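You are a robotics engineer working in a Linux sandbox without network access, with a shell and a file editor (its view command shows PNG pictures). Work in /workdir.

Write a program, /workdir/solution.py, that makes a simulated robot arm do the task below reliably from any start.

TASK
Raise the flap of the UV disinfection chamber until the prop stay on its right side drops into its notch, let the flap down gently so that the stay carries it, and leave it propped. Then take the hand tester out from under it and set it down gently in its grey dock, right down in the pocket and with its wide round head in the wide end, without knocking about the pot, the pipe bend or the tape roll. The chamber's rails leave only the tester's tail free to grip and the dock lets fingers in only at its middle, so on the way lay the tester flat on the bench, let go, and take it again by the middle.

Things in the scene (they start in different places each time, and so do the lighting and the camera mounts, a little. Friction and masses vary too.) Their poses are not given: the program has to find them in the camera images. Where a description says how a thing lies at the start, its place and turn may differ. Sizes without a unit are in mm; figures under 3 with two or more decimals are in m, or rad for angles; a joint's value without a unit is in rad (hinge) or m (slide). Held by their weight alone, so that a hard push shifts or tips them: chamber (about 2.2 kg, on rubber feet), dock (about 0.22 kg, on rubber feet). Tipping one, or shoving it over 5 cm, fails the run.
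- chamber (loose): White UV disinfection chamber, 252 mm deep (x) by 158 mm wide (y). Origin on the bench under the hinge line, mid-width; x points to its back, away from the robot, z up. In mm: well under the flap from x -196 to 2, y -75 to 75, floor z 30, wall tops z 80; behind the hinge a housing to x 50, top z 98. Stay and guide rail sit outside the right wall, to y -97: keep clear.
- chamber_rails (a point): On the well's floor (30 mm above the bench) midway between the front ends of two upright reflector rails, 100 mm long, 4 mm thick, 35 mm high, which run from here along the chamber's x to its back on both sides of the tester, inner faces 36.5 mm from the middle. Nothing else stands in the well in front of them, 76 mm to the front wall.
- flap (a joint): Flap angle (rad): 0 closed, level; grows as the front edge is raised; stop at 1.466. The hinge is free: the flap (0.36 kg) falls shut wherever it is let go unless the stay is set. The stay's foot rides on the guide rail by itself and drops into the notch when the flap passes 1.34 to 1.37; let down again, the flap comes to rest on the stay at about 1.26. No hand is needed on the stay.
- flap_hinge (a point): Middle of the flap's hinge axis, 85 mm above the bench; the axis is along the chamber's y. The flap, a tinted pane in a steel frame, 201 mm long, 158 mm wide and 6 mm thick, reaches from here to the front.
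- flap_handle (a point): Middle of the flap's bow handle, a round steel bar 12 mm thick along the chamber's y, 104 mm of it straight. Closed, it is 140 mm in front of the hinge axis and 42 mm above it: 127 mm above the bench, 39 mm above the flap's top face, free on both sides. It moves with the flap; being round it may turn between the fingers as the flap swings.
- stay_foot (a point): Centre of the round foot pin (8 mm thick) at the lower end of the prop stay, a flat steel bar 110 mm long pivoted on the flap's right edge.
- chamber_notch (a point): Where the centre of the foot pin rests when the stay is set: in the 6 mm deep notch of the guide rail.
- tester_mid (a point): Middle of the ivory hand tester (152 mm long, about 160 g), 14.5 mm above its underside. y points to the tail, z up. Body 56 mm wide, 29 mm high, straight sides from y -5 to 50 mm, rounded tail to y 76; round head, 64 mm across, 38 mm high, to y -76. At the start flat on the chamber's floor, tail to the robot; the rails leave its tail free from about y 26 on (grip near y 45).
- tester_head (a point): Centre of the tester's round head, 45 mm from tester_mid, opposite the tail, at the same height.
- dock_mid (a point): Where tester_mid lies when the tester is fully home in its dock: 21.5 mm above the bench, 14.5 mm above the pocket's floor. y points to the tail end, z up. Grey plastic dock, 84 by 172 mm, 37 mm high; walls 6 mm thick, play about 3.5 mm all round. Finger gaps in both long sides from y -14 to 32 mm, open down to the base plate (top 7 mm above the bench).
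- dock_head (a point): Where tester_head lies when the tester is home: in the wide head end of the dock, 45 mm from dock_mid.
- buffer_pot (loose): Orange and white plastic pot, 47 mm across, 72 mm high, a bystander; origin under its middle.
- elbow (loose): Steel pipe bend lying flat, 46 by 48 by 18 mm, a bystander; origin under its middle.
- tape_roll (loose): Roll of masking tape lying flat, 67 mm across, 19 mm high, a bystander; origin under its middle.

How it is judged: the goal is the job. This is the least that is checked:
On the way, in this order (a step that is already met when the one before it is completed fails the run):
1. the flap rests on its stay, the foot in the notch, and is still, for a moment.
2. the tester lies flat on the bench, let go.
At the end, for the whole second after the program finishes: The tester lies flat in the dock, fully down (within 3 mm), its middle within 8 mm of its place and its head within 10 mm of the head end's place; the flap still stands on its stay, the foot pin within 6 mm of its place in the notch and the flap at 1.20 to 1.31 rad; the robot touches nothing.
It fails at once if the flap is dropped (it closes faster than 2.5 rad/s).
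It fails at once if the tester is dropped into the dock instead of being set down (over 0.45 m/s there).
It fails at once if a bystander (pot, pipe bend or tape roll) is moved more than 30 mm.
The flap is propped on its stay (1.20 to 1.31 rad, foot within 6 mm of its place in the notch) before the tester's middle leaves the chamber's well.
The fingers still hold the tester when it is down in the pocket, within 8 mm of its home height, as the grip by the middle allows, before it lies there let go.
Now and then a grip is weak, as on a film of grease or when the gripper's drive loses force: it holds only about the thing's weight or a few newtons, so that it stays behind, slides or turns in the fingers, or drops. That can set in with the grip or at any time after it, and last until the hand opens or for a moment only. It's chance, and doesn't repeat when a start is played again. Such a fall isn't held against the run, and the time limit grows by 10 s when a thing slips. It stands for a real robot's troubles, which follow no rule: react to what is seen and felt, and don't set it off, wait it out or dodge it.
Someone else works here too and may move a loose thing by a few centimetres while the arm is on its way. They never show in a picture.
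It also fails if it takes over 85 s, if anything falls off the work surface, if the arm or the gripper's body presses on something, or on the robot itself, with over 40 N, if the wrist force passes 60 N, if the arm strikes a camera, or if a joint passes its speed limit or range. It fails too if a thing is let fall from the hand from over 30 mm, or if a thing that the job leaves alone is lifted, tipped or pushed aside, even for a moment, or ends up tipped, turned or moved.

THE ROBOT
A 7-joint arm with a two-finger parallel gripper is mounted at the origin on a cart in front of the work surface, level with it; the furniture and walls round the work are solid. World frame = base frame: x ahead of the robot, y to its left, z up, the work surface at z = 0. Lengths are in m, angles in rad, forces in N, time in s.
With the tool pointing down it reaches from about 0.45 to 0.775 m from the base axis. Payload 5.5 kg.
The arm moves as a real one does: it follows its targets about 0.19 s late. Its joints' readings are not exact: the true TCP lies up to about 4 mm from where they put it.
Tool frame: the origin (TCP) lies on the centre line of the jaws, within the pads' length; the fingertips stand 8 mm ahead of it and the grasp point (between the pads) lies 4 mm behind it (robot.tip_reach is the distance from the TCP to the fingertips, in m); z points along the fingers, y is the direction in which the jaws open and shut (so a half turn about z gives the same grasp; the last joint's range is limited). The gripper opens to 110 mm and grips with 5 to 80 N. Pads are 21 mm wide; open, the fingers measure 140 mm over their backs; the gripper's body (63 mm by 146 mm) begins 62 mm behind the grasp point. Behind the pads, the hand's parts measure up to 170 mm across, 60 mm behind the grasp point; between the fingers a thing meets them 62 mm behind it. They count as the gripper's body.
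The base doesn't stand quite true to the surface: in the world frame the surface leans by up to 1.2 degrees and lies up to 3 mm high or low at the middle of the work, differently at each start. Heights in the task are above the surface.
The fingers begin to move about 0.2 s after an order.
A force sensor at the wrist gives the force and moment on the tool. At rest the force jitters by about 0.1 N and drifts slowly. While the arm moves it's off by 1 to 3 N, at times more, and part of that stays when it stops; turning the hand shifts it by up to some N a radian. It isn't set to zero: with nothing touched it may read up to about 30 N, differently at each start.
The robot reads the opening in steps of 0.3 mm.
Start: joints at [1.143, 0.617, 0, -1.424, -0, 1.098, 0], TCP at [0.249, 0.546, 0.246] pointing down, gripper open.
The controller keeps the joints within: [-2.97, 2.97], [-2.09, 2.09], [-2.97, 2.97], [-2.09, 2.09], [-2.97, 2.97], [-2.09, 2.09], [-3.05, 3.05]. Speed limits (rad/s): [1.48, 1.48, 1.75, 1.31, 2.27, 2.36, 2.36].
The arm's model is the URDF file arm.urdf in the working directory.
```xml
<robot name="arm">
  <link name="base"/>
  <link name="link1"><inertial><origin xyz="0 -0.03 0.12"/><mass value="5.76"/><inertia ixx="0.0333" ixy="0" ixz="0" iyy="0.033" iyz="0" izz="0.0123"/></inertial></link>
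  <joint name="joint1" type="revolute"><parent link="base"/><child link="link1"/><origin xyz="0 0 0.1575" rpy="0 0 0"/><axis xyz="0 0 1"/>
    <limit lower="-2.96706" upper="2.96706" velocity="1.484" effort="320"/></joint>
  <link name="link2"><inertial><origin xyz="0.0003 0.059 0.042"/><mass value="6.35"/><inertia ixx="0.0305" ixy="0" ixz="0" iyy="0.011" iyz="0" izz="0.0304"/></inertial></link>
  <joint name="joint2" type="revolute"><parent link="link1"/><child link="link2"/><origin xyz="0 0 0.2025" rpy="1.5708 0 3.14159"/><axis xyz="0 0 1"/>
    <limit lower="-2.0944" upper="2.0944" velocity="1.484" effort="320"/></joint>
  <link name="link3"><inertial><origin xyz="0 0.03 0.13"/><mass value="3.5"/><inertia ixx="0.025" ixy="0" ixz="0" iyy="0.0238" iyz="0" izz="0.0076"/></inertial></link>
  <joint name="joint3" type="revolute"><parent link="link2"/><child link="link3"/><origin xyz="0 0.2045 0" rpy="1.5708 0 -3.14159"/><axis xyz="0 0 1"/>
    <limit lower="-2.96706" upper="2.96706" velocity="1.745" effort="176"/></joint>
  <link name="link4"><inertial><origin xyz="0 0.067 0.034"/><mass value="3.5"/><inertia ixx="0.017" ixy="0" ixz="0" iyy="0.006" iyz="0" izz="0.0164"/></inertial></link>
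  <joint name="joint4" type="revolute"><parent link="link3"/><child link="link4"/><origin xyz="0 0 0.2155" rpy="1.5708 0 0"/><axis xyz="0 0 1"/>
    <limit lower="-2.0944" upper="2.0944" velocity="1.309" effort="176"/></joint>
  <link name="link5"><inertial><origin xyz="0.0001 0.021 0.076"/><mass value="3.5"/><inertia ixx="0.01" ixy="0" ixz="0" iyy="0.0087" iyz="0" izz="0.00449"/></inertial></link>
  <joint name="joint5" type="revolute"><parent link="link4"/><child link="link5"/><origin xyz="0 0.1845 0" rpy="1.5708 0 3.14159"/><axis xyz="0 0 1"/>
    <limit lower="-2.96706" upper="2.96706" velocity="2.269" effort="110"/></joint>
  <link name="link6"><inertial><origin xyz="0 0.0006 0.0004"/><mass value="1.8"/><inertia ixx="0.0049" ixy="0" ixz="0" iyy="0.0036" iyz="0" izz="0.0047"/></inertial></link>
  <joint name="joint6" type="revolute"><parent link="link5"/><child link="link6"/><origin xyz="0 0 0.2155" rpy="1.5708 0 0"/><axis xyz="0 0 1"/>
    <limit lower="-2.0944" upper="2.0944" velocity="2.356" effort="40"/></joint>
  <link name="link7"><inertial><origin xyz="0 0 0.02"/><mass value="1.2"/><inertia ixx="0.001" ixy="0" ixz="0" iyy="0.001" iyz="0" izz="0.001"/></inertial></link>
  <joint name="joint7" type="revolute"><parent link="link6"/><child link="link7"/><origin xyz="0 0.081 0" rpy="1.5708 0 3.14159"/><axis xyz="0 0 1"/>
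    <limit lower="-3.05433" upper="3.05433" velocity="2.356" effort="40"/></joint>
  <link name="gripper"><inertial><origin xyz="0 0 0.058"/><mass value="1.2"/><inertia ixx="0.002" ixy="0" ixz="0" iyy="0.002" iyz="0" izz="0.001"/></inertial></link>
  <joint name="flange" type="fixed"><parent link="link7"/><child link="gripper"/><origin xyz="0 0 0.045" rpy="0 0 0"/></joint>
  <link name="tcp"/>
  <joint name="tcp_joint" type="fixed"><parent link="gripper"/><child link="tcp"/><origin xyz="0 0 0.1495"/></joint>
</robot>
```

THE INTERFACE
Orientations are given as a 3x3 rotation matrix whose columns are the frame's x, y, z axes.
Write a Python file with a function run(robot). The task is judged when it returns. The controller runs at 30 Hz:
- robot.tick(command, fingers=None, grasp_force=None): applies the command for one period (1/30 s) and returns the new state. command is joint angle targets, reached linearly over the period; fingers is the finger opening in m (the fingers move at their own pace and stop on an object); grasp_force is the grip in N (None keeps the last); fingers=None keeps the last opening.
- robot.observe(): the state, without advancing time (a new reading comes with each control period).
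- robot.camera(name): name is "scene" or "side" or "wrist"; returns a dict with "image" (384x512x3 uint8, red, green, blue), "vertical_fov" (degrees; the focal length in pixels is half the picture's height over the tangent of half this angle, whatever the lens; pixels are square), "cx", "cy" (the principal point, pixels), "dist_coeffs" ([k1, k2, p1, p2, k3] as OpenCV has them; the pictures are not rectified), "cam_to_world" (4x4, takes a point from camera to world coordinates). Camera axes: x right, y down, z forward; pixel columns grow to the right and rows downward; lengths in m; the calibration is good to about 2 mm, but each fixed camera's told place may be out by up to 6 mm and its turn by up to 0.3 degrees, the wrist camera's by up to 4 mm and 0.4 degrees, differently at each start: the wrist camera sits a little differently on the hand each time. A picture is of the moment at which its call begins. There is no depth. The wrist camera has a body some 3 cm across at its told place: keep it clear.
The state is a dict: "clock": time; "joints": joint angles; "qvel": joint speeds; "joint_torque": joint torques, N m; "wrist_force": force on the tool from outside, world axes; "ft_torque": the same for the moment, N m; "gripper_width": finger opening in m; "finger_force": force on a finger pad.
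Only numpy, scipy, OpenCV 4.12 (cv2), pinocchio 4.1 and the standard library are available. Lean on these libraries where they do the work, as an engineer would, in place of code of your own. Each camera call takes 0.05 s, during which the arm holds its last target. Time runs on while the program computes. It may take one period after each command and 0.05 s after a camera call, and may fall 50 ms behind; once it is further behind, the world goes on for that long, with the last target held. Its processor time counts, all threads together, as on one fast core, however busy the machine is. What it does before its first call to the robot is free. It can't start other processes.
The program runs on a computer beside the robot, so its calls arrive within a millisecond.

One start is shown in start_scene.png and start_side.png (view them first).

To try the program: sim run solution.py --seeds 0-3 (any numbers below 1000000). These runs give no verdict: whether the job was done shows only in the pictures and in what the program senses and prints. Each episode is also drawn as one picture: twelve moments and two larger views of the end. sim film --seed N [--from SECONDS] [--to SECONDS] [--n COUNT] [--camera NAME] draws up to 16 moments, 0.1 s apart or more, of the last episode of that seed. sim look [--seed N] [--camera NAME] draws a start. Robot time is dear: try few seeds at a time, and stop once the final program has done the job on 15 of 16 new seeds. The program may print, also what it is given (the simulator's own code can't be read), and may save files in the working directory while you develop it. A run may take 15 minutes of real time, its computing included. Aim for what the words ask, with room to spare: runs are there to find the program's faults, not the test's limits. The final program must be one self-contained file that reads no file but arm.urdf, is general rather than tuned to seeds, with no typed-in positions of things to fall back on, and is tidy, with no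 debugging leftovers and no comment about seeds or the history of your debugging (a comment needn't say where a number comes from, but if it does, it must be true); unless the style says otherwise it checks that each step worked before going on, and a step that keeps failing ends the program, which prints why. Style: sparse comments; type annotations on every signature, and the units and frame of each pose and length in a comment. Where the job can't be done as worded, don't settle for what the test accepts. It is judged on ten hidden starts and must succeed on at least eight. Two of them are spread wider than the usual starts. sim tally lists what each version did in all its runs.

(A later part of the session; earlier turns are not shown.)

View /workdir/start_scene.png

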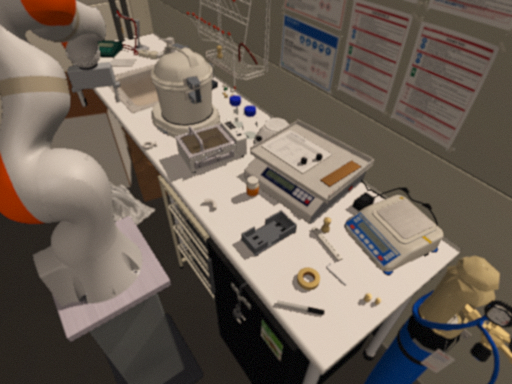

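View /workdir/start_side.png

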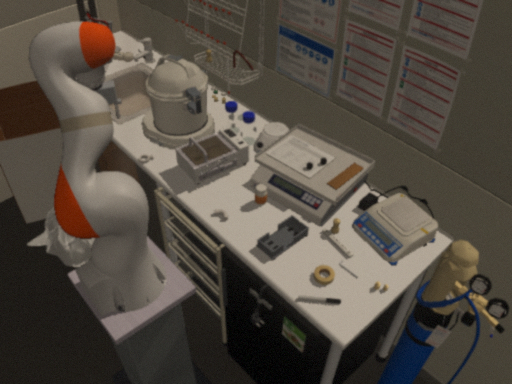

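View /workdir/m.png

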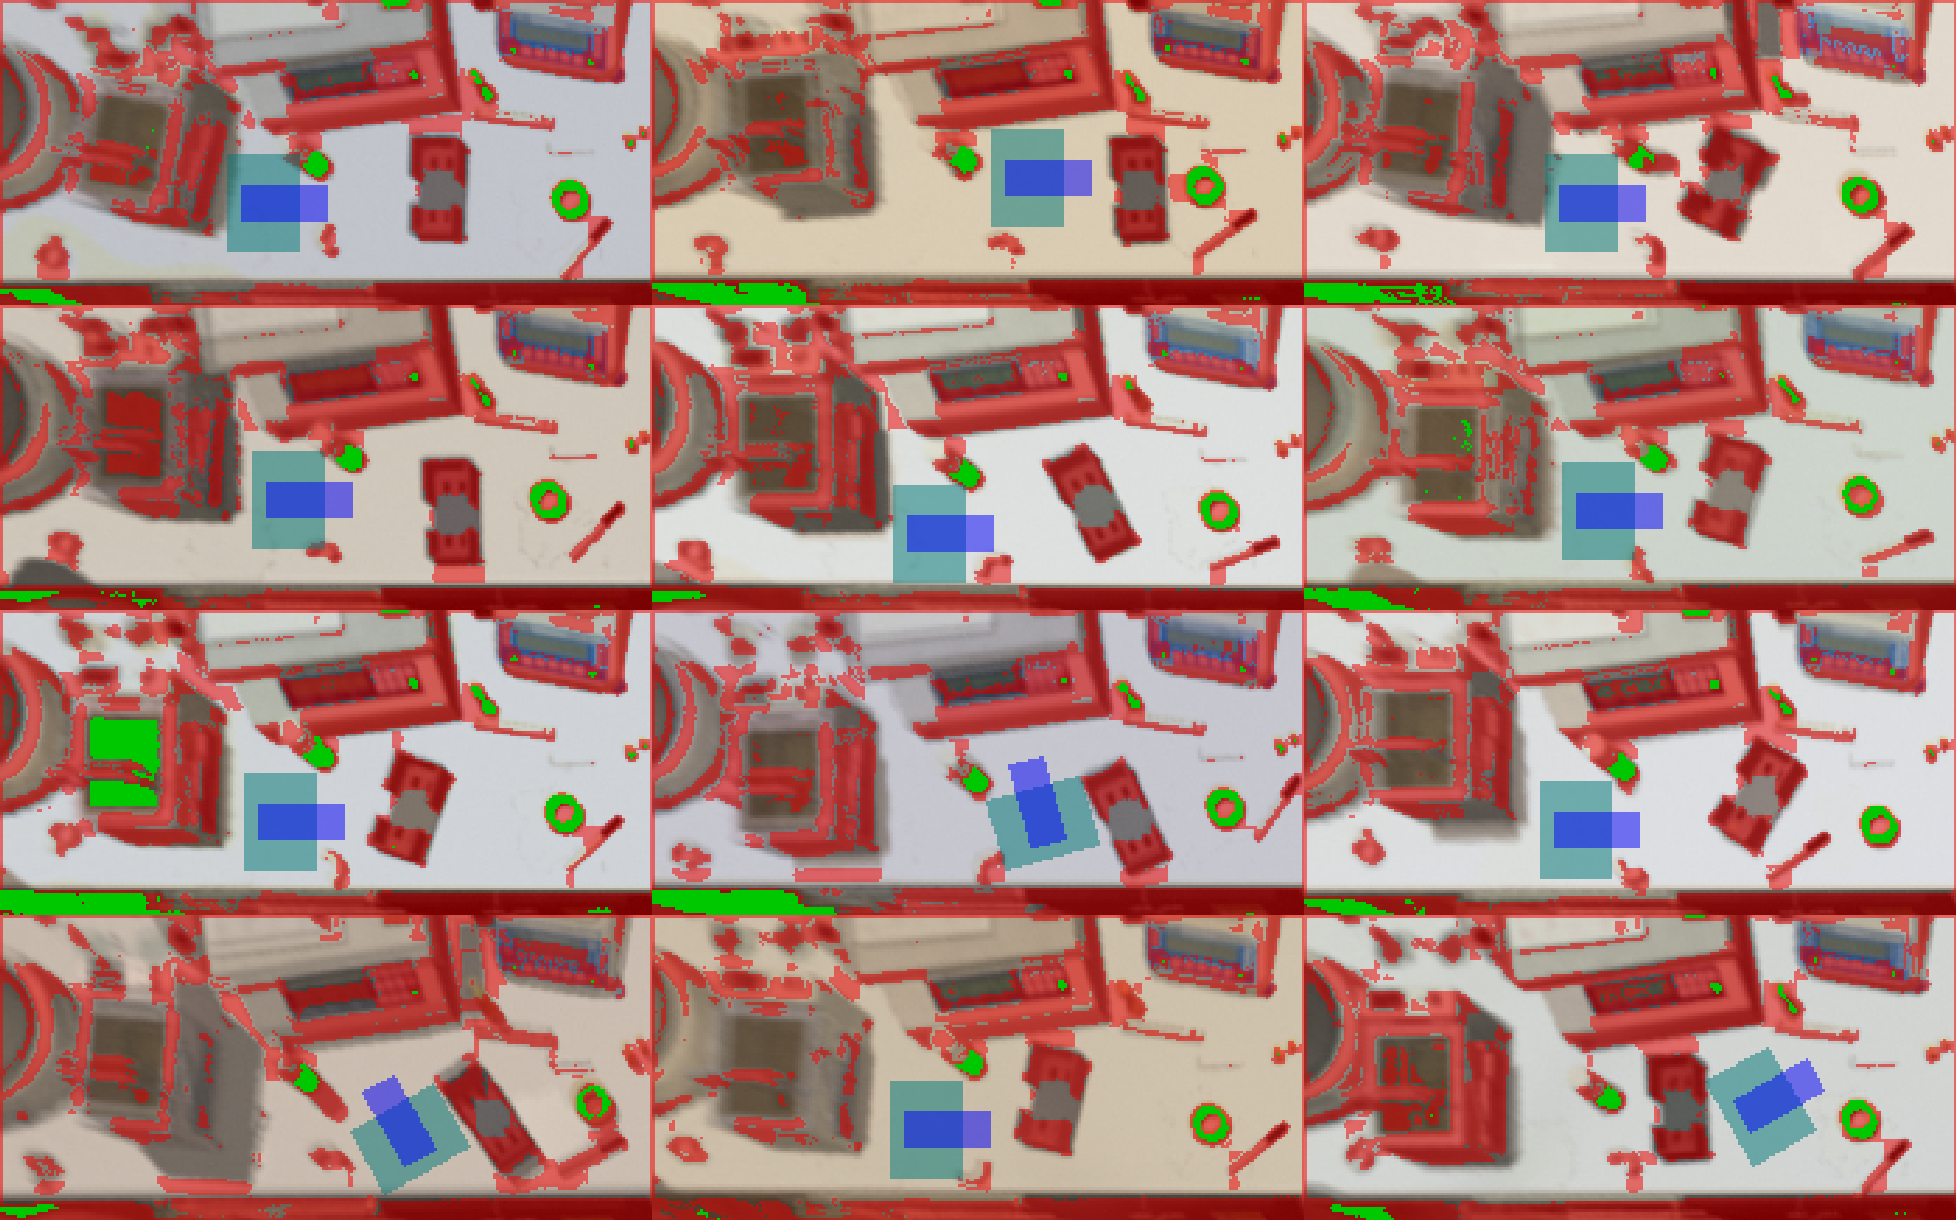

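```bash
cd /workdir; cat > dev/ed.py <<'E'
class Ed:
    def __init__(s,f='solution.py'): s.f=f; s.s=open(f).read()
    def rep(s,a,b):
        assert s.s.count(a)==1,(s.s.count(a),a)
        s.s=s.s.replace(a,b)
    def between(s,a,b,new):
        i=s.s.index(a); j=s.s.index(b,i); s.s=s.s[:i]+new+s.s[j:]
    def save(s): open(s.f,'w').write(s.s)
E
python3 - <<'E'
from dev.ed import Ed
e=Ed()
e.rep("TESTER_OUTLINE = rectangle(0, 0, 0, 0.152, 0.064)","TESTER_OUTLINES = [circle(0.045, 0, 0, 0.032), rectangle(-0.03, 0, 0, 0.092, 0.056)]")
e.rep("stamp([TESTER_OUTLINE, rect","stamp([*TESTER_OUTLINES, rect")
e.rep("rectangle(-0.038, 0, 0, 0.125, 0.170)","rectangle(-0.033, 0, 0, 0.114, 0.170)")
e.rep("cv2.erode(tall, hand) + 0.01)","cv2.erode(tall, hand) + 0.005)")
e.rep("            if self.arm.reaches(start @ grip, raised(spot, CARRY_HEIGHT) @ grip, raised(spot, -0.008) @ grip):",
"            if self.room(spot @ grip) > 0.002 and self.arm.reaches(\n                    start @ grip, raised(spot, CARRY_HEIGHT) @ grip, raised(spot, -0.008) @ grip):")
e.rep("level_grip, 0.08)","level_grip, 0.06)")
e.rep("self.lying(picture, tester, 0.17)","self.lying(picture, tester, 0.3)")
e.rep("        return pose if share > 0.5 else None\n\n    def room","        return pose if share > 0.65 else None\n\n    def room")
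e.save()
E
sed -i 's/(TESTER_OUTLINE,\[0,0,127\])/(TESTER_OUTLINES[0],[0,0,127]),(TESTER_OUTLINES[1],[0,0,127])/' dev/t3.py
cat > dev/trace.py <<'E'

def _fmt(x):
    if isinstance(x,np.ndarray) and x.shape==(4,4): return '[%.1f %.1f %.1f h%.1f s%.1f]'%(*(x[:3,3]*1e3),np.degrees(heading(x)),np.degrees(min(slant(x),np.pi-slant(x))))
    if isinstance(x,tuple): return ' '.join(map(_fmt,x))
    return str(x)
def _wrap(owner,name,extra=None):
    f=getattr(owner,name) if owner else globals()[name]
    def g(*a,**k):
        r=f(*a,**k); print('%.1f'%_R.last['clock'],name,_fmt(r),extra(a[0]) if extra else ''); return r
    setattr(owner,name,g) if owner else globals().__setitem__(name,g)
for n in ('spot_chamber','spot_dock','find_chamber','find_dock'): _wrap(None,n)
_wrap(FlapSwing,'prop',lambda s:'%.3f lean %.2f give %s'%(s.angle,s.lean,(s.give*1e3).round(1)))
_wrap(Arm,'touch',lambda s:_fmt(s.pose))
_wrap(Job,'locate_tester',lambda s:'');_wrap(Job,'choose_grip');_wrap(Job,'choose_spot')
_wrap(Job,'note_grip',lambda s:'grip %s droop %.1f w %.1f'%(_fmt(s.grip),np.degrees(s.droop),s.arm.width*1e3))
_wrap(Job,'recover')
_lg=Job.let_go
def _let(s):
    print('%.1f'%_R.last['clock'],'let_go above floor',_fmt(inv(s.floor(s.held()))@s.held()) if s.in_dock(s.held()) else '%.1f'%(1e3*(inv(s.floor(s.held()))@s.held())[2,3])); _lg(s)
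Job.let_go=_let
_mt=Job.move_tester
def _mt2(s):
    try: _mt(s)
    finally: s.fixed_pictures()
Job.move_tester=_mt2
E
cat > dev/go.sh <<'E'
#!/bin/bash
cd /workdir; cat solution.py dev/rec.py dev/trace.py $2 > dev/traced.py; sim run dev/traced.py --seeds $1
E
chmod +x dev/go.sh; dev/go.sh 1-2
```

```text
seed 1: ran (80.6 s, 1.28 s of it while the program computed)
  peaks (forces smoothed over 0.04 s; joint_speed as a share of its limit): {'wrist_N': 31.8, 'joint_speed': 0.7}
  printed:
    0.0 spot_chamber [655.0 265.0 0.0 h4.0 s0.0] 
    2.4 find_chamber [650.1 273.8 -2.9 h4.1 s0.7] 
    3.6 find_chamber [649.9 273.5 -3.9 h4.2 s1.2] 
    12.7 prop None 1.239 lean 0.20 give [-0.7 -0.2  0. ]
    15.4 find_chamber None 
    15.4 spot_dock [480.1 -300.0 4.0 h6.0 s1.2] 
    18.1 locate_tester [547.7 265.3 28.2 h3.7 s1.2] True 
    18.1 choose_grip [-44.3 0.0 13.6 h180.0 s9.7] 0.076 False 
    18.1 choose_spot [515.0 -120.0 1.9 h-90.0 s1.2] 
    21.2 note_grip [548.3 265.5 28.1 h3.7 s1.2] grip [-44.9 -0.2 13.6 h180.0 s9.7] droop -0.0 w 54.8
    28.8 touch True [515.1 -75.1 12.7 h90.2 s10.3]
    28.8 let_go above floor -2.4
    31.0 locate_tester [514.8 -119.8 1.8 h-89.8 s1.2] True 
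    31.0 choose_grip [-9.0 0.0 13.5 h180.0 s0.0] 0.076 True 
    tester: the tester is not in the fingers
    tester: the tester is not in the fingers
    tester: the tester is not in the fingers
    35.8 touch False [515.0 -110.7 16.7 h90.2 s1.3]
    35.8 let_go above floor -6.2
    37.0 recover [514.9 -119.8 1.9 h-89.8 s1.2] 
    38.0 locate_tester [514.7 -119.7 1.8 h-89.8 s1.2] True 
    38.0 choose_grip [-9.0 0.0 13.5 h180.0 s0.0] 0.076 True 
    tester: the tester is not in the fingers
    tester: the tester is not in the fingers
    tester: the tester is not in the fingers
    42.8 touch False [514.9 -110.6 16.7 h90.2 s1.3]
    42.8 let_go above floor -6.2
    44.0 recover [514.8 -119.7 1.9 h-89.8 s1.2] 
    44.9 locate_tester [514.6 -119.7 1.8 h-89.7 s1.2] True 
    44.9 choose_grip [-9.0 0.0 13.5 h180.0 s0.0] 0.076 True 
    tester: the tester is not in the fingers
    tester: the tester is not in the fingers
    tester: the tester is not in the fingers
    50.0 touch False [514.8 -110.6 16.7 h90.3 s1.3]
    50.0 let_go above floor -6.2
    51.2 recover [514.7 -119.7 1.9 h-89.7 s1.2] 
    52.1 locate_tester [514.6 -119.7 1.8 h-89.7 s1.2] True 
    52.1 choose_grip [-9.0 0.0 13.5 h180.0 s0.0] 0.076 True 
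    tester: the tester is not in the fingers
    tester: the tester is not in the fingers
    tester: the tester is not in the fingers
    57.0 touch False [514.7 -110.5 16.7 h90.3 s1.3]
    57.0 let_go above floor -6.2
    58.2 recover [514.6 -119.7 1.9 h-89.7 s1.2] 
    59.1 locate_tester [514.5 -119.6 1.8 h-89.7 s1.2] True 
    59.1 choose_grip [-9.0 0.0 13.5 h180.0 s0.0] 0.076 True 
    tester: the tester is not in the fingers
    tester: the tester is not in the fingers
    tester: the tester is not in the fingers
    64.0 touch False [514.6 -110.5 16.7 h90.4 s1.3]
    64.0 let_go above floor -6.2
    65.2 recover [514.5 -119.6 1.9 h-89.6 s1.2] 
    66.1 locate_tester [514.4 -119.6 1.8 h-89.5 s1.2] True 
    66.1 choose_grip [-9.0 0.0 13.5 h180.0 s0.0] 0.076 True 
    tester: the tester is not in the fingers
    tester: the tester is not in the fingers
    tester: the tester is not in the fingers
    71.0 touch False [514.6 -110.5 16.7 h90.5 s1.3]
    71.0 let_go above floor -6.2
    72.2 recover [514.5 -119.6 1.9 h-89.5 s1.2] 
    73.1 locate_tester [514.4 -119.6 1.8 h-89.4 s1.2] True 
    73.1 choose_grip [-9.0 0.0 13.5 h180.0 s0.0] 0.076 True 
    tester: the tester is not in the fingers
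    tester: the tester is not in the fingers
    tester: the tester is not in the fingers
    78.0 touch False [514.5 -110.5 16.7 h90.6 s1.3]
    78.0 let_go above floor -6.2
    79.2 recover [514.4 -119.6 1.9 h-89.4 s1.2] 
    Gave up: the tester could not be brought into the dock
    rec 92026
seed 2: ran (80.88 s, 2.42 s of it while the program computed)
  peaks (forces smoothed over 0.04 s; joint_speed as a share of its limit): {'wrist_N': 50.79, 'joint_speed': 0.7}
  printed:
    0.0 spot_chamber [640.0 255.0 0.0 h-8.0 s0.0] 
    2.5 find_chamber [629.9 245.5 1.9 h-7.0 s0.3] 
    3.7 find_chamber [630.7 245.4 2.0 h-7.0 s0.6] 
    13.0 prop None 1.233 lean 0.20 give [-1.2  0.2  0. ]
    15.5 find_chamber None 
    15.5 spot_dock [490.0 -195.0 -0.8 h-30.0 s0.6] 
    18.2 locate_tester [531.7 258.4 32.6 h-8.7 s0.6] True 
    18.2 choose_grip [-44.3 0.0 13.6 h180.0 s9.7] 0.076 False 
    18.2 choose_spot [455.0 45.0 1.4 h-75.0 s0.6] 
    21.3 note_grip [532.0 258.6 32.7 h-8.7 s0.6] grip [-44.6 -0.2 13.5 h180.0 s9.7] droop -0.0 w 54.8
    27.9 touch True [443.3 87.9 13.6 h105.0 s9.2]
    27.9 let_go above floor -1.6
    30.2 locate_tester [454.6 45.3 1.3 h-74.6 s0.6] True 
    30.2 choose_grip [-9.0 0.0 13.5 h180.0 s0.0] 0.076 True 
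    tester: the tester is not in the fingers
    tester: the tester is not in the fingers
    tester: the tester is not in the fingers
    35.2 touch False [452.2 53.9 16.3 h105.4 s0.6]
    35.2 let_go above floor -6.0
    36.4 recover [454.6 45.3 1.4 h-74.6 s0.6] 
    37.3 locate_tester [454.4 45.3 1.3 h-74.5 s0.6] True 
    37.3 choose_grip [-9.0 0.0 13.5 h180.0 s0.0] 0.076 True 
    tester: the tester is not in the fingers
    tester: the tester is not in the fingers
    tester: the tester is not in the fingers
    42.4 touch False [452.0 53.9 16.3 h105.5 s0.6]
    42.4 let_go above floor -6.0
    43.6 recover [454.4 45.3 1.4 h-74.5 s0.6] 
    44.5 locate_tester [454.6 45.7 1.3 h-73.7 s0.6] True 
    44.5 choose_grip [-9.0 0.0 13.5 h180.0 s0.0] 0.076 True 
    tester: the tester is not in the fingers
    tester: the tester is not in the fingers
    tester: the tester is not in the fingers
    49.6 touch False [452.1 54.2 16.3 h106.3 s0.6]
    49.6 let_go above floor -6.0
    50.8 recover [454.6 45.7 1.4 h-73.7 s0.6] 
    51.7 locate_tester [454.4 45.8 1.3 h-73.5 s0.6] True 
    51.7 choose_grip [-9.0 0.0 13.5 h180.0 s0.0] 0.076 True 
    tester: the tester is not in the fingers
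    tester: the tester is not in the fingers
    tester: the tester is not in the fingers
    56.7 touch False [451.9 54.2 16.3 h106.5 s0.6]
    56.7 let_go above floor -6.0
    57.9 recover [454.4 45.7 1.4 h-73.5 s0.6] 
    58.8 locate_tester [454.5 46.2 1.3 h-72.7 s0.6] True 
    58.8 choose_grip [-9.0 0.0 13.5 h180.0 s0.0] 0.076 True 
    tester: the tester is not in the fingers
    tester: the tester is not in the fingers
    tester: the tester is not in the fingers
    63.9 touch False [451.9 54.7 16.3 h107.3 s0.6]
    63.9 let_go above floor -6.0
    65.1 recover [454.6 46.2 1.4 h-72.7 s0.6] 
    66.0 locate_tester [454.4 46.3 1.3 h-72.4 s0.6] True 
    66.0 choose_grip [-9.0 0.0 13.5 h180.0 s0.0] 0.076 True 
    tester: the tester is not in the fingers
    tester: the tester is not in the fingers
    tester: the tester is not in the fingers
    71.0 touch False [451.8 54.7 16.3 h107.6 s0.6]
    71.0 let_go above floor -6.0
    72.3 recover [454.5 46.3 1.4 h-72.4 s0.6] 
    73.2 locate_tester [454.3 46.3 1.3 h-72.1 s0.6] True 
    73.2 choose_grip [-9.0 0.0 13.5 h180.0 s0.0] 0.076 True 
    tester: the tester is not in the fingers
    tester: the tester is not in the fingers
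    tester: the tester is not in the fingers
    78.2 touch False [451.6 54.8 16.3 h107.9 s0.6]
    78.2 let_go above floor -6.0
    79.5 recover [454.4 46.3 1.4 h-72.1 s0.6] 
    Gave up: the tester could not be brought into the dock
    rec 11622
seed 1 drawn, picture: /workdir/pics/film_32_1.png
seed 2 drawn, picture: /workdir/pics/film_32_2.png
2 run
```

```bash
cd /workdir; cat > dev/fl.py <<'E'
from dev.t3 import *
import sys
o,log=pickle.load(open('data/r_%s.pkl'%sys.argv[1],'rb'))
t=np.array([l[3]['clock'] for l in log]); F=np.array([l[3]['wrist_force'] for l in log])
if len(sys.argv)>2:
  a,b=map(float,sys.argv[2:4]); st=int(sys.argv[4]) if len(sys.argv)>4 else 1; f0=F[np.searchsorted(t,a)]
  for q,f,g,s in log[::st]:
    if a<=s['clock']<=b: print('%.2f'%s['clock'],(arm.fk(q)[:3,3]*1e3).round(1),(arm.fk(s['joints'])[:3,3]*1e3).round(1),(s['wrist_force']-f0).round(1),s['gripper_width'],round(s['finger_force'],1),f,g)
else:
  from scipy.ndimage import median_filter
  d=norm(F-median_filter(F,(121,1),mode='nearest'),axis=1)
  print([(round(float(t[i]),1),int(d[i])) for i in range(len(d)) if d[i]>8 and d[i]==d[max(0,i-15):i+15].max()])
  print([(i,round(c['state']['clock'],1)) for i,c in enumerate(o) if c['name']=='wrist'])
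E
python3 -m dev.fl 92026; python3 -m dev.fl 11622; python3 -m dev.fl 11622 26.8 28.2;python3 -m dev.fl 92026 27.8 28.9
```

```text
[(14.3, 12), (28.5, 39)]
[(2, 2.4), (3, 3.6), (4, 5.5), (5, 15.4), (8, 18.1), (11, 19.2), (12, 21.2), (13, 21.4), (14, 21.7), (15, 21.9), (16, 22.2), (17, 22.4), (18, 22.7), (19, 23.0), (20, 23.2), (21, 23.5), (22, 23.7), (23, 24.0), (24, 24.2), (25, 24.5), (26, 24.7), (27, 25.0), (28, 25.2), (29, 25.5), (30, 25.7), (31, 26.0), (32, 26.2), (33, 26.5), (34, 26.7), (35, 27.0), (36, 31.0), (37, 32.1), (38, 34.1), (39, 34.4), (40, 34.8), (41, 38.0), (42, 39.0), (43, 41.0), (44, 41.3), (45, 41.7), (46, 44.9), (47, 46.0), (48, 48.0), (49, 48.4), (50, 48.8), (51, 52.1), (52, 53.2), (53, 55.1), (54, 55.5), (55, 55.9), (56, 59.1), (57, 60.2), (58, 62.2), (59, 62.5), (60, 62.9), (61, 66.1), (62, 67.2), (63, 69.2), (64, 69.5), (65, 69.9), (66, 73.1), (67, 74.3), (68, 76.2), (69, 76.6), (70, 76.9)]
[(7.8, 8), (14.6, 11), (27.7, 61)]
[(2, 2.5), (3, 3.7), (4, 5.6), (5, 15.5), (8, 18.2), (11, 19.4), (12, 21.3), (13, 21.6), (14, 21.8), (15, 22.1), (16, 22.3), (17, 22.6), (18, 22.8), (19, 23.1), (20, 23.4), (21, 23.6), (22, 23.9), (23, 24.1), (24, 24.4), (25, 24.6), (26, 24.9), (27, 25.2), (28, 25.4), (29, 25.7), (30, 25.9), (31, 26.2), (32, 30.2), (33, 31.2), (34, 33.2), (35, 33.6), (36, 34.0), (37, 37.3), (38, 38.4), (39, 40.3), (40, 40.9), (41, 41.3), (42, 44.5), (43, 45.6), (44, 47.5), (45, 48.0), (46, 48.4), (47, 51.7), (48, 52.7), (49, 54.7), (50, 55.1), (51, 55.5), (52, 58.8), (53, 59.8), (54, 61.8), (55, 62.2), (56, 62.7), (57, 66.0), (58, 67.0), (59, 69.0), (60, 69.4), (61, 69.9), (62, 73.2), (63, 74.2), (64, 76.1), (65, 76.5), (66, 77.1)]
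26.81 [443.4  87.9  21.1] [443.3  88.   22.9] [0. 0. 0.] 0.05481 60.0 None None
26.84 [443.4  87.9  20.7] [443.3  87.9  22.6] [ 0.6  0.1 -0.4] 0.05481 60.0 None None
26.88 [443.4  87.9  20.3] [443.3  88.   22.3] [ 0.4  0.3 -0.6] 0.05481 60.0 None None
26.91 [443.4  87.9  19.9] [443.3  88.   21.9] [ 0.5  0.4 -0.4] 0.05481 60.0 None None
26.94 [443.4  87.9  19.5] [443.3  87.9  21.5] [ 0.2  0.5 -0.8] 0.05481 60.0 None None
26.98 [443.4  87.9  19.1] [443.3  87.9  21.2] [ 0.1  0.3 -0.8] 0.05481 60.0 None None
27.01 [443.4  87.9  18.7] [443.3  87.9  20.8] [ 0.4  1.1 -0.9] 0.05481 60.0 None None
27.04 [443.4  87.9  18.3] [443.4  87.9  20.4] [ 0.6  0.8 -0.6] 0.05481 60.0 None None
27.07 [443.4  87.9  17.9] [443.4  87.9  20. ] [ 0.7  0.8 -0.9] 0.05481 60.0 None None
27.11 [443.4  87.9  17.5] [443.4  87.9  19.6] [ 0.6  0.6 -0.9] 0.05481 60.0 None None
27.14 [443.4  87.9  17.1] [443.4  87.9  19.2] [ 0.6  0.8 -1.1] 0.05481 60.0 None None
27.18 [443.4  87.9  16.7] [443.4  87.9  18.8] [ 0.9  0.7 -0.8] 0.05481 60.0 None None
27.21 [443.4  87.9  16.3] [443.4  87.9  18.4] [ 1.2  0.6 -0.9] 0.05481 60.0 None None
27.24 [443.4  87.9  15.9] [443.4  87.9  18. ] [ 0.8  0.8 -1.4] 0.05481 60.0 None None
27.27 [443.4  87.9  15.5] [443.4  87.9  17.6] [ 0.7  0.8 -0.8] 0.05481 60.0 None None
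27.31 [443.4  87.9  15.1] [443.4  87.9  17.2] [ 0.6  0.9 -0.4] 0.05481 60.0 None None
27.34 [443.4  87.9  14.7] [443.4  87.9  16.8] [ 0.3  0.8 -0.6] 0.05481 60.0 None None
27.38 [443.4  87.9  14.3] [443.4  87.9  16.4] [-0.   0.9 -0.9] 0.05481 60.0 None None
27.41 [443.4  87.9  13.9] [443.4  87.9  16. ] [ 0.2  0.7 -0.4] 0.05481 60.0 None None
27.44 [443.4  87.9  13.5] [443.4  87.9  15.6] [ 0.3  0.4 -0.8] 0.05481 60.0 None None
27.48 [443.4  87.9  13.1] [443.4  87.9  15.2] [ 0.8  0.5 -0.8] 0.05481 60.0 None None
27.51 [443.4  87.9  12.7] [443.4  87.9  14.8] [ 0.4  0.8 -0.5] 0.05481 60.0 None None
27.54 [443.4  87.9  12.3] [443.4  87.9  14.4] [ 0.7  0.6 -0.5] 0.05481 60.0 None None
27.57 [443.4  87.9  11.9] [443.3  87.9  14. ] [ 0.9  0.1 -0.8] 0.05481 60.0 None None
27.61 [443.4  87.9  11.5] [443.4  87.9  13.6] [-4.   1.7 24.6] 0.05481 60.0 None None
27.64 [443.4  87.9  13.6] [443.4  87.9  13.5] [-10.6   3.4  50.7] 0.05481 60.0 None None
27.68 [443.4  87.9  13.6] [443.4  87.9  13.4] [-13.1   3.3  60.5] 0.05481 60.0 None None
27.71 [443.4  87.9  13.6] [443.4  87.9  13.4] [-11.2   2.6  48.5] 0.05481 60.0 None None
27.74 [443.4  87.9  13.6] [443.4  87.9  13.5] [-9.   2.2 37.5] 0.05481 60.0 None None
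27.77 [443.4  87.9  13.6] [443.3  87.9  13.6] [-7.2  1.6 28.7] 0.05481 60.0 None None
27.81 [443.4  87.9  13.6] [443.3  87.9  13.6] [-5.4  0.9 22.1] 0.05481 60.0 None None
27.84 [443.4  87.9  13.6] [443.3  87.9  13.6] [-4.4  1.2 17.1] 0.05481 60.0 None None
27.88 [443.4  87.9  13.6] [443.3  87.9  13.6] [-3.3  0.8 14. ] 0.05481 60.0 None None
27.91 [443.4  87.9  13.6] [443.3  87.9  13.6] [-2.8  0.9 12. ] 0.05481 60.0 None None
27.94 [443.4  87.9  13.6] [443.3  87.9  13.6] [-2.2  0.8  9.6] 0.05481 60.0 None None
27.98 [443.4  87.9  13.6] [443.3  87.9  13.7] [-1.6  0.8  8.6] 0.05481 60.0 0.076 None
28.01 [443.4  87.9  13.6] [443.3  87.9  13.7] [-1.4  0.8  7.6] 0.05481 60.0 None None
28.04 [443.4  87.9  13.6] [443.3  87.9  13.7] [-1.2  0.5  6.9] 0.05481 60.0 None None
28.07 [443.4  87.9  13.6] [443.3  87.9  13.7] [-1.1  0.8  6.6] 0.05481 60.0 None None
28.11 [443.4  87.9  13.6] [443.3  87.9  13.7] [-1.2  0.7  6.5] 0.05481 60.0 None None
28.14 [443.4  87.9  13.6] [443.3  87.9  13.7] [-1.   0.7  6.1] 0.05481 60.0 None None
28.18 [443.4  87.9  13.6] [443.3  87.9  13.7] [1.  0.6 1.1] 0.05945 0.0 None None
27.81 [515.2 -75.1  18.6] [515.1 -75.   20.7] [0. 0. 0.] 0.05481 60.0 None None
27.84 [515.2 -75.1  18.2] [515.1 -75.1  20.3] [ 0.5  0.2 -0.3] 0.05481 60.0 None None
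27.88 [515.2 -75.1  17.8] [515.2 -75.   19.9] [ 0.3  0.  -0.9] 0.05481 60.0 None None
27.91 [515.2 -75.1  17.4] [515.1 -75.   19.5] [ 0.4  0.1 -0.7] 0.05481 60.0 None None
27.94 [515.2 -75.1  17. ] [515.1 -75.   19.1] [ 0.6  0.2 -0.4] 0.05481 60.0 None None
27.98 [515.2 -75.1  16.6] [515.2 -75.   18.7] [ 0.4  0.1 -0.4] 0.05481 60.0 None None
28.01 [515.2 -75.1  16.2] [515.1 -75.1  18.3] [ 0.8 -0.1 -0.2] 0.05481 60.0 None None
28.04 [515.2 -75.1  15.8] [515.1 -75.   17.9] [ 0.8  0.1 -0.5] 0.05481 60.0 None None
28.07 [515.2 -75.1  15.4] [515.1 -75.   17.5] [ 1.  -0.1 -0.4] 0.05481 60.0 None None
28.11 [515.2 -75.1  15. ] [515.1 -75.   17.1] [ 0.9  0.1 -0.3] 0.05481 60.0 None None
28.14 [515.2 -75.1  14.6] [515.2 -75.   16.7] [ 1.  -0.  -0.2] 0.05481 60.0 None None
28.18 [515.2 -75.1  14.2] [515.1 -75.   16.3] [ 0.7 -0.1 -0.6] 0.05481 60.0 None None
28.21 [515.2 -75.1  13.8] [515.1 -75.   15.9] [ 0.9  0.3 -0.5] 0.05481 60.0 None None
28.24 [515.2 -75.1  13.4] [515.1 -75.   15.5] [ 0.9 -0.2 -0.5] 0.05481 60.0 None None
28.27 [515.2 -75.   13. ] [515.1 -75.   15.1] [ 0.7 -0.8 -0.6] 0.05481 60.0 None None
28.31 [515.2 -75.   12.6] [515.1 -75.   14.7] [ 0.6 -0.1 -0.6] 0.05481 60.0 None None
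28.34 [515.2 -75.   12.2] [515.1 -75.   14.3] [ 1.2 -0.3 -0.6] 0.05481 60.0 None None
28.38 [515.2 -75.   11.8] [515.1 -75.   13.9] [ 0.8 -0.5 -0.7] 0.05481 60.0 None None
28.41 [515.2 -75.   11.4] [515.1 -75.   13.5] [ 0.8 -0.6 -0.7] 0.05481 60.0 None None
28.44 [515.1 -75.   11.1] [515.1 -75.   13.1] [ 0.7 -0.6 -0.6] 0.05481 60.0 None None
28.48 [515.1 -75.   10.8] [515.1 -75.   12.7] [-0.2  0.5 14.9] 0.05481 60.0 None None
28.51 [515.1 -75.   12.7] [515.2 -75.1  12.5] [-4.2  3.5 31.9] 0.05481 60.0 None None
28.54 [515.1 -75.   12.7] [515.2 -75.1  12.5] [-6.2  3.8 38.2] 0.05481 60.0 None None
28.57 [515.1 -75.   12.7] [515.2 -75.1  12.5] [-5.3  3.2 30.7] 0.05481 60.0 None None
28.61 [515.1 -75.   12.7] [515.2 -75.1  12.6] [-4.4  2.1 24. ] 0.05481 60.0 None None
28.64 [515.1 -75.   12.7] [515.1 -75.1  12.6] [-3.4  1.4 18.3] 0.05481 60.0 None None
28.68 [515.1 -75.   12.7] [515.1 -75.1  12.7] [-2.7  1.3 14.4] 0.05481 60.0 None None
28.71 [515.1 -75.   12.7] [515.1 -75.1  12.7] [-2.1  1.  11.1] 0.05481 60.0 None None
28.74 [515.1 -75.   12.7] [515.1 -75.1  12.7] [-1.7  0.9  9.4] 0.05481 60.0 None None
28.77 [515.1 -75.   12.7] [515.1 -75.1  12.7] [-1.4  0.3  7.6] 0.05481 60.0 None None
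28.81 [515.1 -75.   12.7] [515.1 -75.1  12.7] [-0.8  0.1  6.7] 0.05481 60.0 None None
28.84 [515.1 -75.   12.7] [515.1 -75.1  12.7] [-0.8  0.1  6. ] 0.05481 60.0 0.076 None
28.88 [515.1 -75.   12.7] [515.1 -75.1  12.7] [-0.7  0.1  5.1] 0.05481 60.0 None None
```

```bash
cd /workdir; python3 -m dev.sheet 92026 5,8,11,12,22,24,26,28,35,36,37,38
```

View /workdir/m.png

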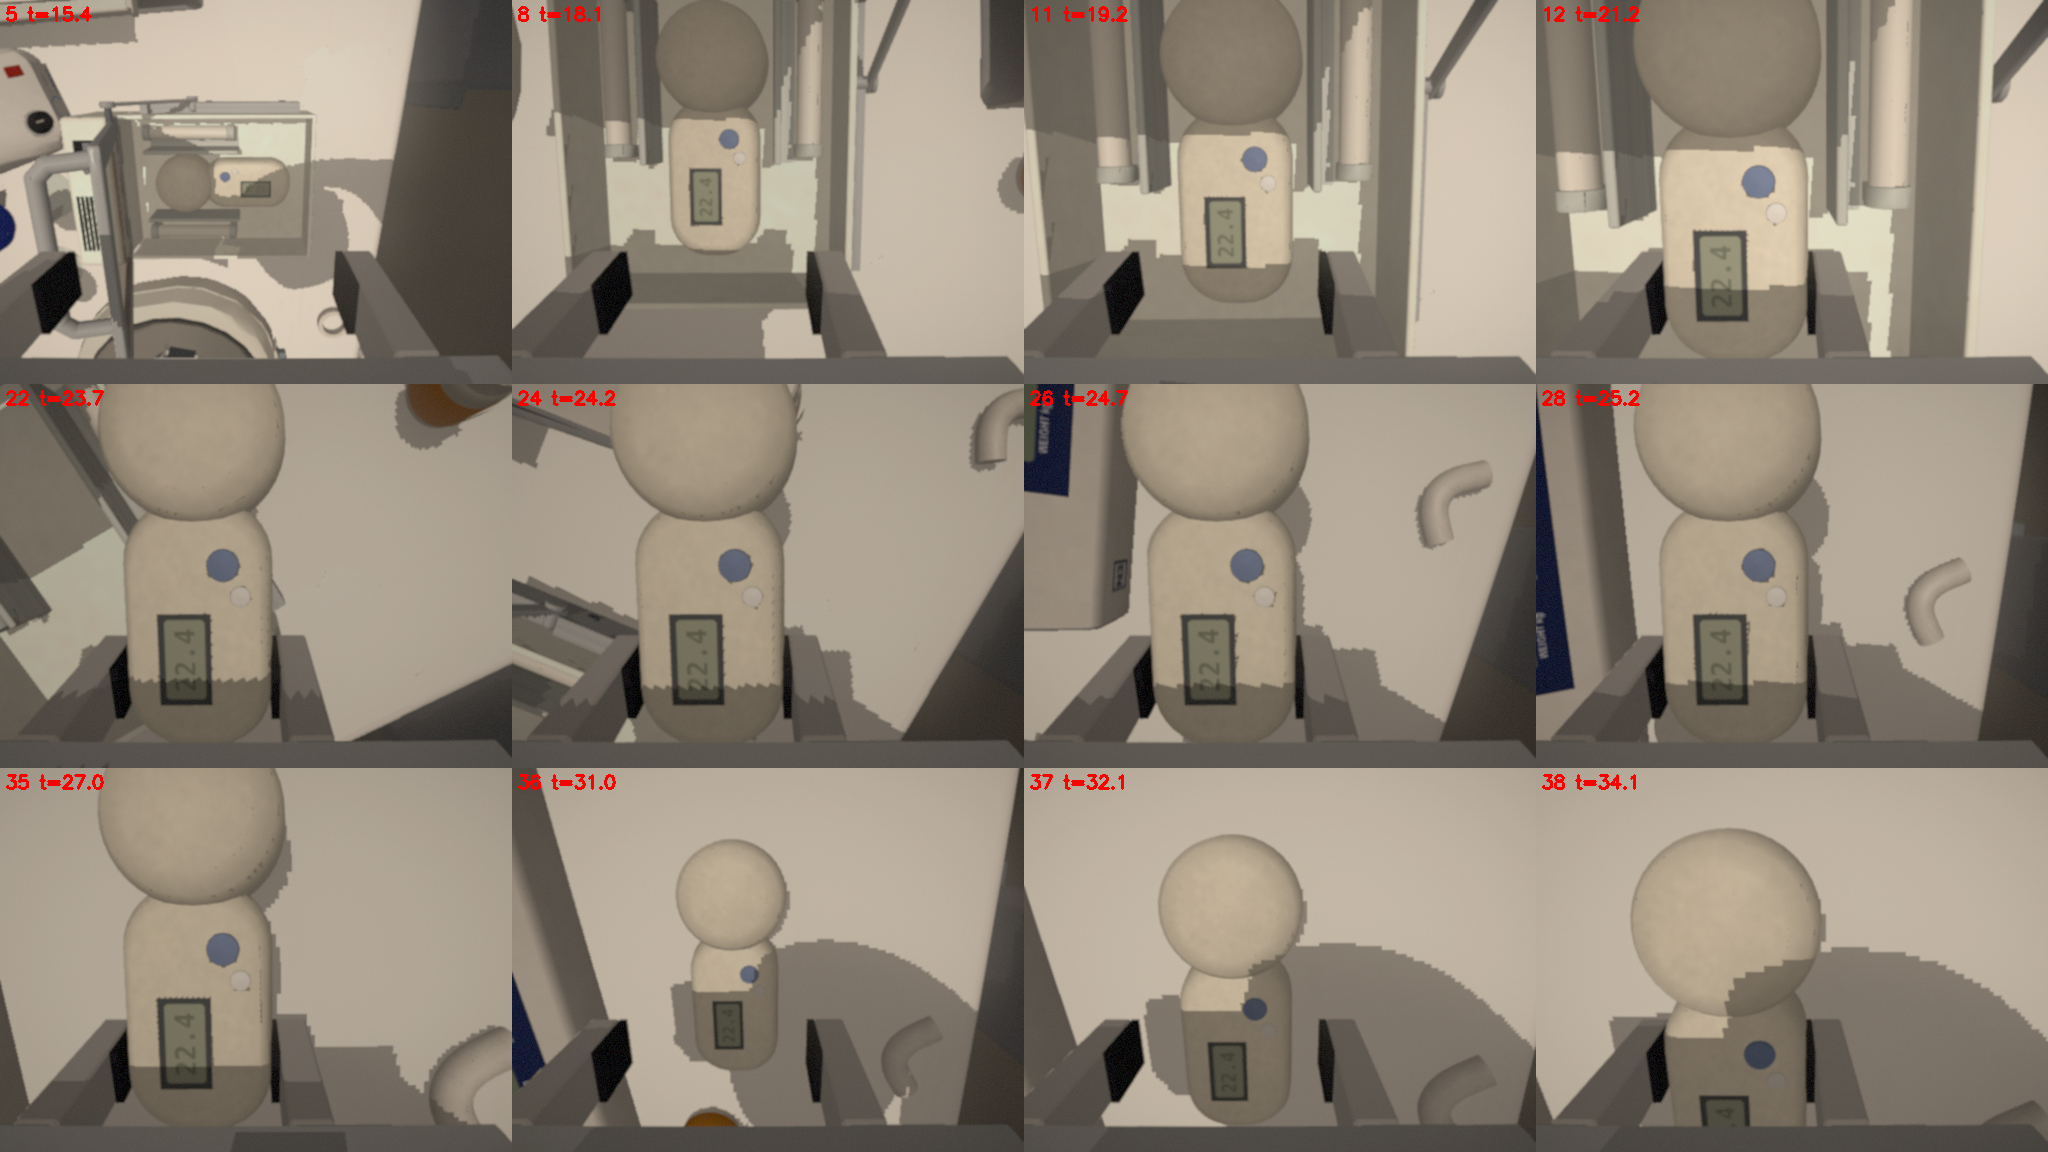

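```bash
cd /workdir; python3 - <<'E'
from dev.ed import Ed
e=Ed()
e.between("    def touch(self","# ---------------------------------------------------------------- pictures",'''    def touch(self, *poses: Array, speed: float = 0.005, push: float = 3.5) -> bool:
        """Creep down through TCP poses; stops and returns True if something pushes back with `push`."""
        rest = self.force()
        for joints in self.plan(poses, speed, 0.15):
            self.tick(joints)
            change = self.force(1) - rest
            if change[2] > push or norm(change) > 3 * push:
                self.halt()
                return True
        return False


''')
e.between("ATTITUDES = ","def button_pixel",'''ANY_WAY = Rotation.from_euler(
    "ZYX", list(product(range(0, 360, 8), range(-45, 91, 15), (-30, 0, 30))), degrees=True).as_matrix()
IN_JAWS = DOWN[:3, :3] @ Rotation.from_euler(  # in the tool frame
    "ZY", list(product((0, 180), range(-80, 101, 4))), degrees=True).as_matrix()
BEZEL, BESIDE_BEZEL = (Marks([rectangle(*DISPLAY, 0.0339 + more, 0.0186 + more)], darkness, 0).samples(0.006)[0]
                       - BUTTON for more in (-0.002, 0.007))


def find_tester(picture: Picture, hand: Array | None = None) -> Array | None:
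    """Tester pose, at any slant that shows its button and display; `hand` is the TCP pose if it is held."""
    if hand is None:
        attitudes, doubt, best_share = ANY_WAY, [0.01, 0.01, 0.015, 0.2, 0.3, 0.2], 0.55
    else:  # the hand may hide half of the display
        attitudes, doubt, best_share = hand[:3, :3] @ IN_JAWS, [0.005, 0.002, 0.005, 0.02, 0.2, 0.02], 0.35
    dark = cv2.GaussianBlur(darkness(picture.rgb), (0, 0), 1.2)
    view = inv(picture.pose)

    def mean_darkness(button: Array, offsets: Array) -> Array:
        """For each attitude, over points at offsets (m) from the button."""
        origin = apply(view, button)
        local = offsets @ (view[:3, :3] @ attitudes).transpose(0, 2, 1) + origin
        pixels = picture.project(button[None]) + picture.focal * (local / local[..., 2:] - origin / origin[2])[..., :2]
        return map_coordinates(dark, [pixels[..., 1], pixels[..., 0]], order=0, mode="nearest").mean(axis=1)

    guesses = []
    for button in blue_spots(picture):
        if button[2] > -0.04 and (hand is None or norm(button - hand[:3, 3]) < 0.08):
            facing = attitudes[:, :, 2] @ (picture.pose[:3, 3] - button) > 0
            scores = (mean_darkness(button, BEZEL) - mean_darkness(button, BESIDE_BEZEL)) * facing
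            scores += 0.1 * attitudes[:, 2, 2]
            for index in np.argsort(-scores)[:3]:
                guesses.append((scores[index], pin.SE3(attitudes[index], button).homogeneous @ shift(*-BUTTON)))
    best = None
    for score, guess in sorted(guesses, key=lambda item: -item[0])[:6]:
        if score < 0.15 or best_share > 0.8:
            break
        pose, share = fit(picture, TESTER_MARKS, guess, doubt, (8, 5, 3, 3))
        if share > best_share:
            best, best_share = pose, share
    return best


''')
e.rep("""[0.005, 0.005, 0.0003, 0.001, 0.001, 0.1], (8, 4, 3))
        return pose if share > 0.65 else None""","""[0.005, 0.005, 0.0007, 0.001, 0.001, 0.1], (8, 4, 3))
        return pose if share > 0.85 * fit(picture, TESTER_MARKS, tester, [1e-4] * 6, (3,))[1] else None""")
e.between("    def note_grip(","        lying = self.lying(picture, tester, 0.05)",'''    def note_grip(self) -> tuple[Array, bool]:
        """Measure how the tester sits in the fingers; returns its pose and whether it lies flat."""
        picture, hand = self.look(), self.arm.pose
        tester = find_tester(picture, hand) if self.holding() else None
        if tester is None:
            raise Slipped("the tester is not seen in the fingers")
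''')
e.rep("self.lying(picture, tester, 0.05)","self.lying(picture, tester, 0.08)")
e.rep("BUTTON[None]))[0])\n        return tester\n","BUTTON[None]))[0])\n        return tester, lying is not None\n")
e.rep("self.note_grip(hand @ inv(grip))","self.note_grip()")
e.rep("""        tester = self.note_grip(self.held())
        if self.lying(self.look(), tester, 0.08) is not None:""","""        tester, flat = self.note_grip()
        if flat and (inv(self.floor(tester)) @ tester)[2, 3] < 0.004:""")
e.rep("self.note_grip(tester)","self.note_grip()"); e.rep("self.note_grip(self.held())","self.note_grip()")
e.rep("self.button) < 4","self.button) < 3")
e.between("        arm.move(raised(arc[0], 0.009)","    def to_bench",'''        drooping = abs(self.droop) > LEVEL
        arm.move(raised(arc[0], 0.007), speed=0.1, limit=10, watch=None if drooping else self.check_hold)
        if drooping:
            arm.touch(arc[0], speed=0.012, push=2.5)
            arm.fingers(0, SOFT_GRIP)
            arm.touch(*arc[1:-1], raised(arc[-1], 0.004), speed=0.05, push=12)
        else:
            arm.fingers(0, LIGHT_GRIP, wait=False)
        if not arm.touch(raised(arc[-1], -0.008)):
            raise Failure("the tester did not reach the bench")
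        if self.height(self.held()) > 0.012:
            raise Failure("the tester came down on something")
        if not drooping:
            self.bench = raised(self.bench, self.height(self.held()))
        self.let_go()

''')
e.s=e.s.replace("abs(self.droop) > 0.06","abs(self.droop) > LEVEL").replace("arm.fingers(0, 10","arm.fingers(0, SOFT_GRIP").replace("arm.fingers(0, 60)","arm.fingers(0, FIRM_GRIP)")
e.rep("HIGH = 0.315","FIRM_GRIP, LIGHT_GRIP, SOFT_GRIP = 60.0, 18.0, 8.0  # N: to carry, to set down, to let it turn in the pads\nLEVEL = 0.06  # rad of droop that still counts as level\nHIGH = 0.315")
e.rep("""            touched = arm.touch(dock @ shift(z=DOCK_FLOOR - 0.0045) @ self.grip)
""","""            arm.fingers(0, LIGHT_GRIP, wait=False)
            touched = (arm.touch(dock @ shift(z=DOCK_RIM - 0.008) @ self.grip, speed=0.012)
                       or arm.touch(dock @ shift(z=DOCK_FLOOR + 0.005) @ self.grip, speed=0.02)
                       or arm.touch(dock @ shift(z=DOCK_FLOOR - 0.005) @ self.grip))
""")
e.rep("""pocket")
""","""pocket")
            arm.fingers(0, FIRM_GRIP, wait=False)
""")
e.rep("arm.touch(raised(arm.pose, 0.015 - self.height(arm.pose)), speed=0.03, push=8)","arm.touch(raised(arm.pose, 0.018 - (inv(self.floor(arm.pose)) @ arm.pose)[2, 3]), speed=0.03, push=6)")
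e.rep("""        rested = False
        for _ in range(8):
""","""        rested, mishaps = False, 0
        for _ in range(8):
""")
e.rep("""tester @ grip)
        raise Failure""","""tester @ grip)
                mishaps += 1
                if mishaps > 3:
                    break
        raise Failure""")
e.save()
E
cat > dev/t5.py <<'E'
from dev.t3 import *
import sys
o,log=pickle.load(open('data/r_%s.pkl'%sys.argv[1],'rb'))
E=mount_error(o[2],arm.fk(o[2]['state']['joints']))
for i in map(int,sys.argv[2].split(',')):
  p=Picture(o[i],E); H=arm.fk(o[i]['state']['joints']); t=time.time(); T=find_tester(p,H if o[i]['state']['gripper_width']<.062 else None); t=time.time()-t
  if T is None: print(i,None,len(blue_spots(p))); continue
  L=inv(T)@H; print(i,L[:3,3]*1e3,np.degrees(pin.log3((L@DOWN)[:3,:3])),round(t,2),fit(p,TESTER_MARKS,T,[1e-4]*6,(3,))[1])
E
python3 -m dev.t5 92026 5,8,12,20,30,36,37,38,43,48;python3 -m dev.t5 11622 5,8,12,20,30,32,33,34,39
```

```text
5 [-34.2931   3.5929 294.5129] [ -3.1253  -9.4089 -90.418 ] 0.17 1.0
8 [-63.6058  -8.1774 102.1723] [ -2.9385 -11.2454   0.6488] 0.06 1.0
12 [-45.0161  -0.3018  13.9306] [-0.3747 -9.0336  0.0921] 0.05 0.9545454545454546
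20 [-45.0826  -0.3051  13.9039] [-0.3087 -9.1754  0.0934] 0.05 0.9848484848484849
30 [-45.1442  -0.2568  13.8676] [-0.2615 -9.1485  0.1506] 0.05 0.9848484848484849
36 [ -8.6464   2.5798 110.6991] [-2.0405 -1.5053 -0.0353] 0.12 1.0
37 [-7.625  -0.1936 58.3983] [-1.2596 -1.0346  0.1094] 0.06 1.0
38 [-6.8626 -0.7097 17.3547] [-0.01   -2.7603 -0.018 ] 0.12 0.5909090909090909
43 [-6.7067 -0.8138 17.6358] [-0.252  -2.7551 -0.0535] 0.12 0.5909090909090909
48 [-6.745  -0.7758 17.5285] [-0.2653 -2.8914 -0.0683] 0.11 0.5909090909090909
5 None 3
8 [-61.6377 -14.6078 102.462 ] [-0.2722 -7.5464  1.9768] 0.04 1.0
12 [-44.9727  -0.2052  13.3916] [-0.1538 -8.8064  0.0353] 0.05 1.0
20 [-44.9511  -0.2303  13.4155] [-0.1435 -9.2241  0.0756] 0.04 1.0
30 [-45.0697  -0.2713  13.6213] [-0.311  -8.755   0.0659] 0.04 1.0
32 [ -8.0698   2.4739 107.5888] [-1.637  -0.443  -0.2071] 0.06 1.0
33 None 3
34 [-7.3524 -0.6115 15.7582] [-0.1768 -2.1669  0.1353] 0.09 0.5606060606060606
39 [-7.0189 -0.7127 16.0927] [-0.3293 -2.2686 -0.0064] 0.08 0.5454545454545454
```

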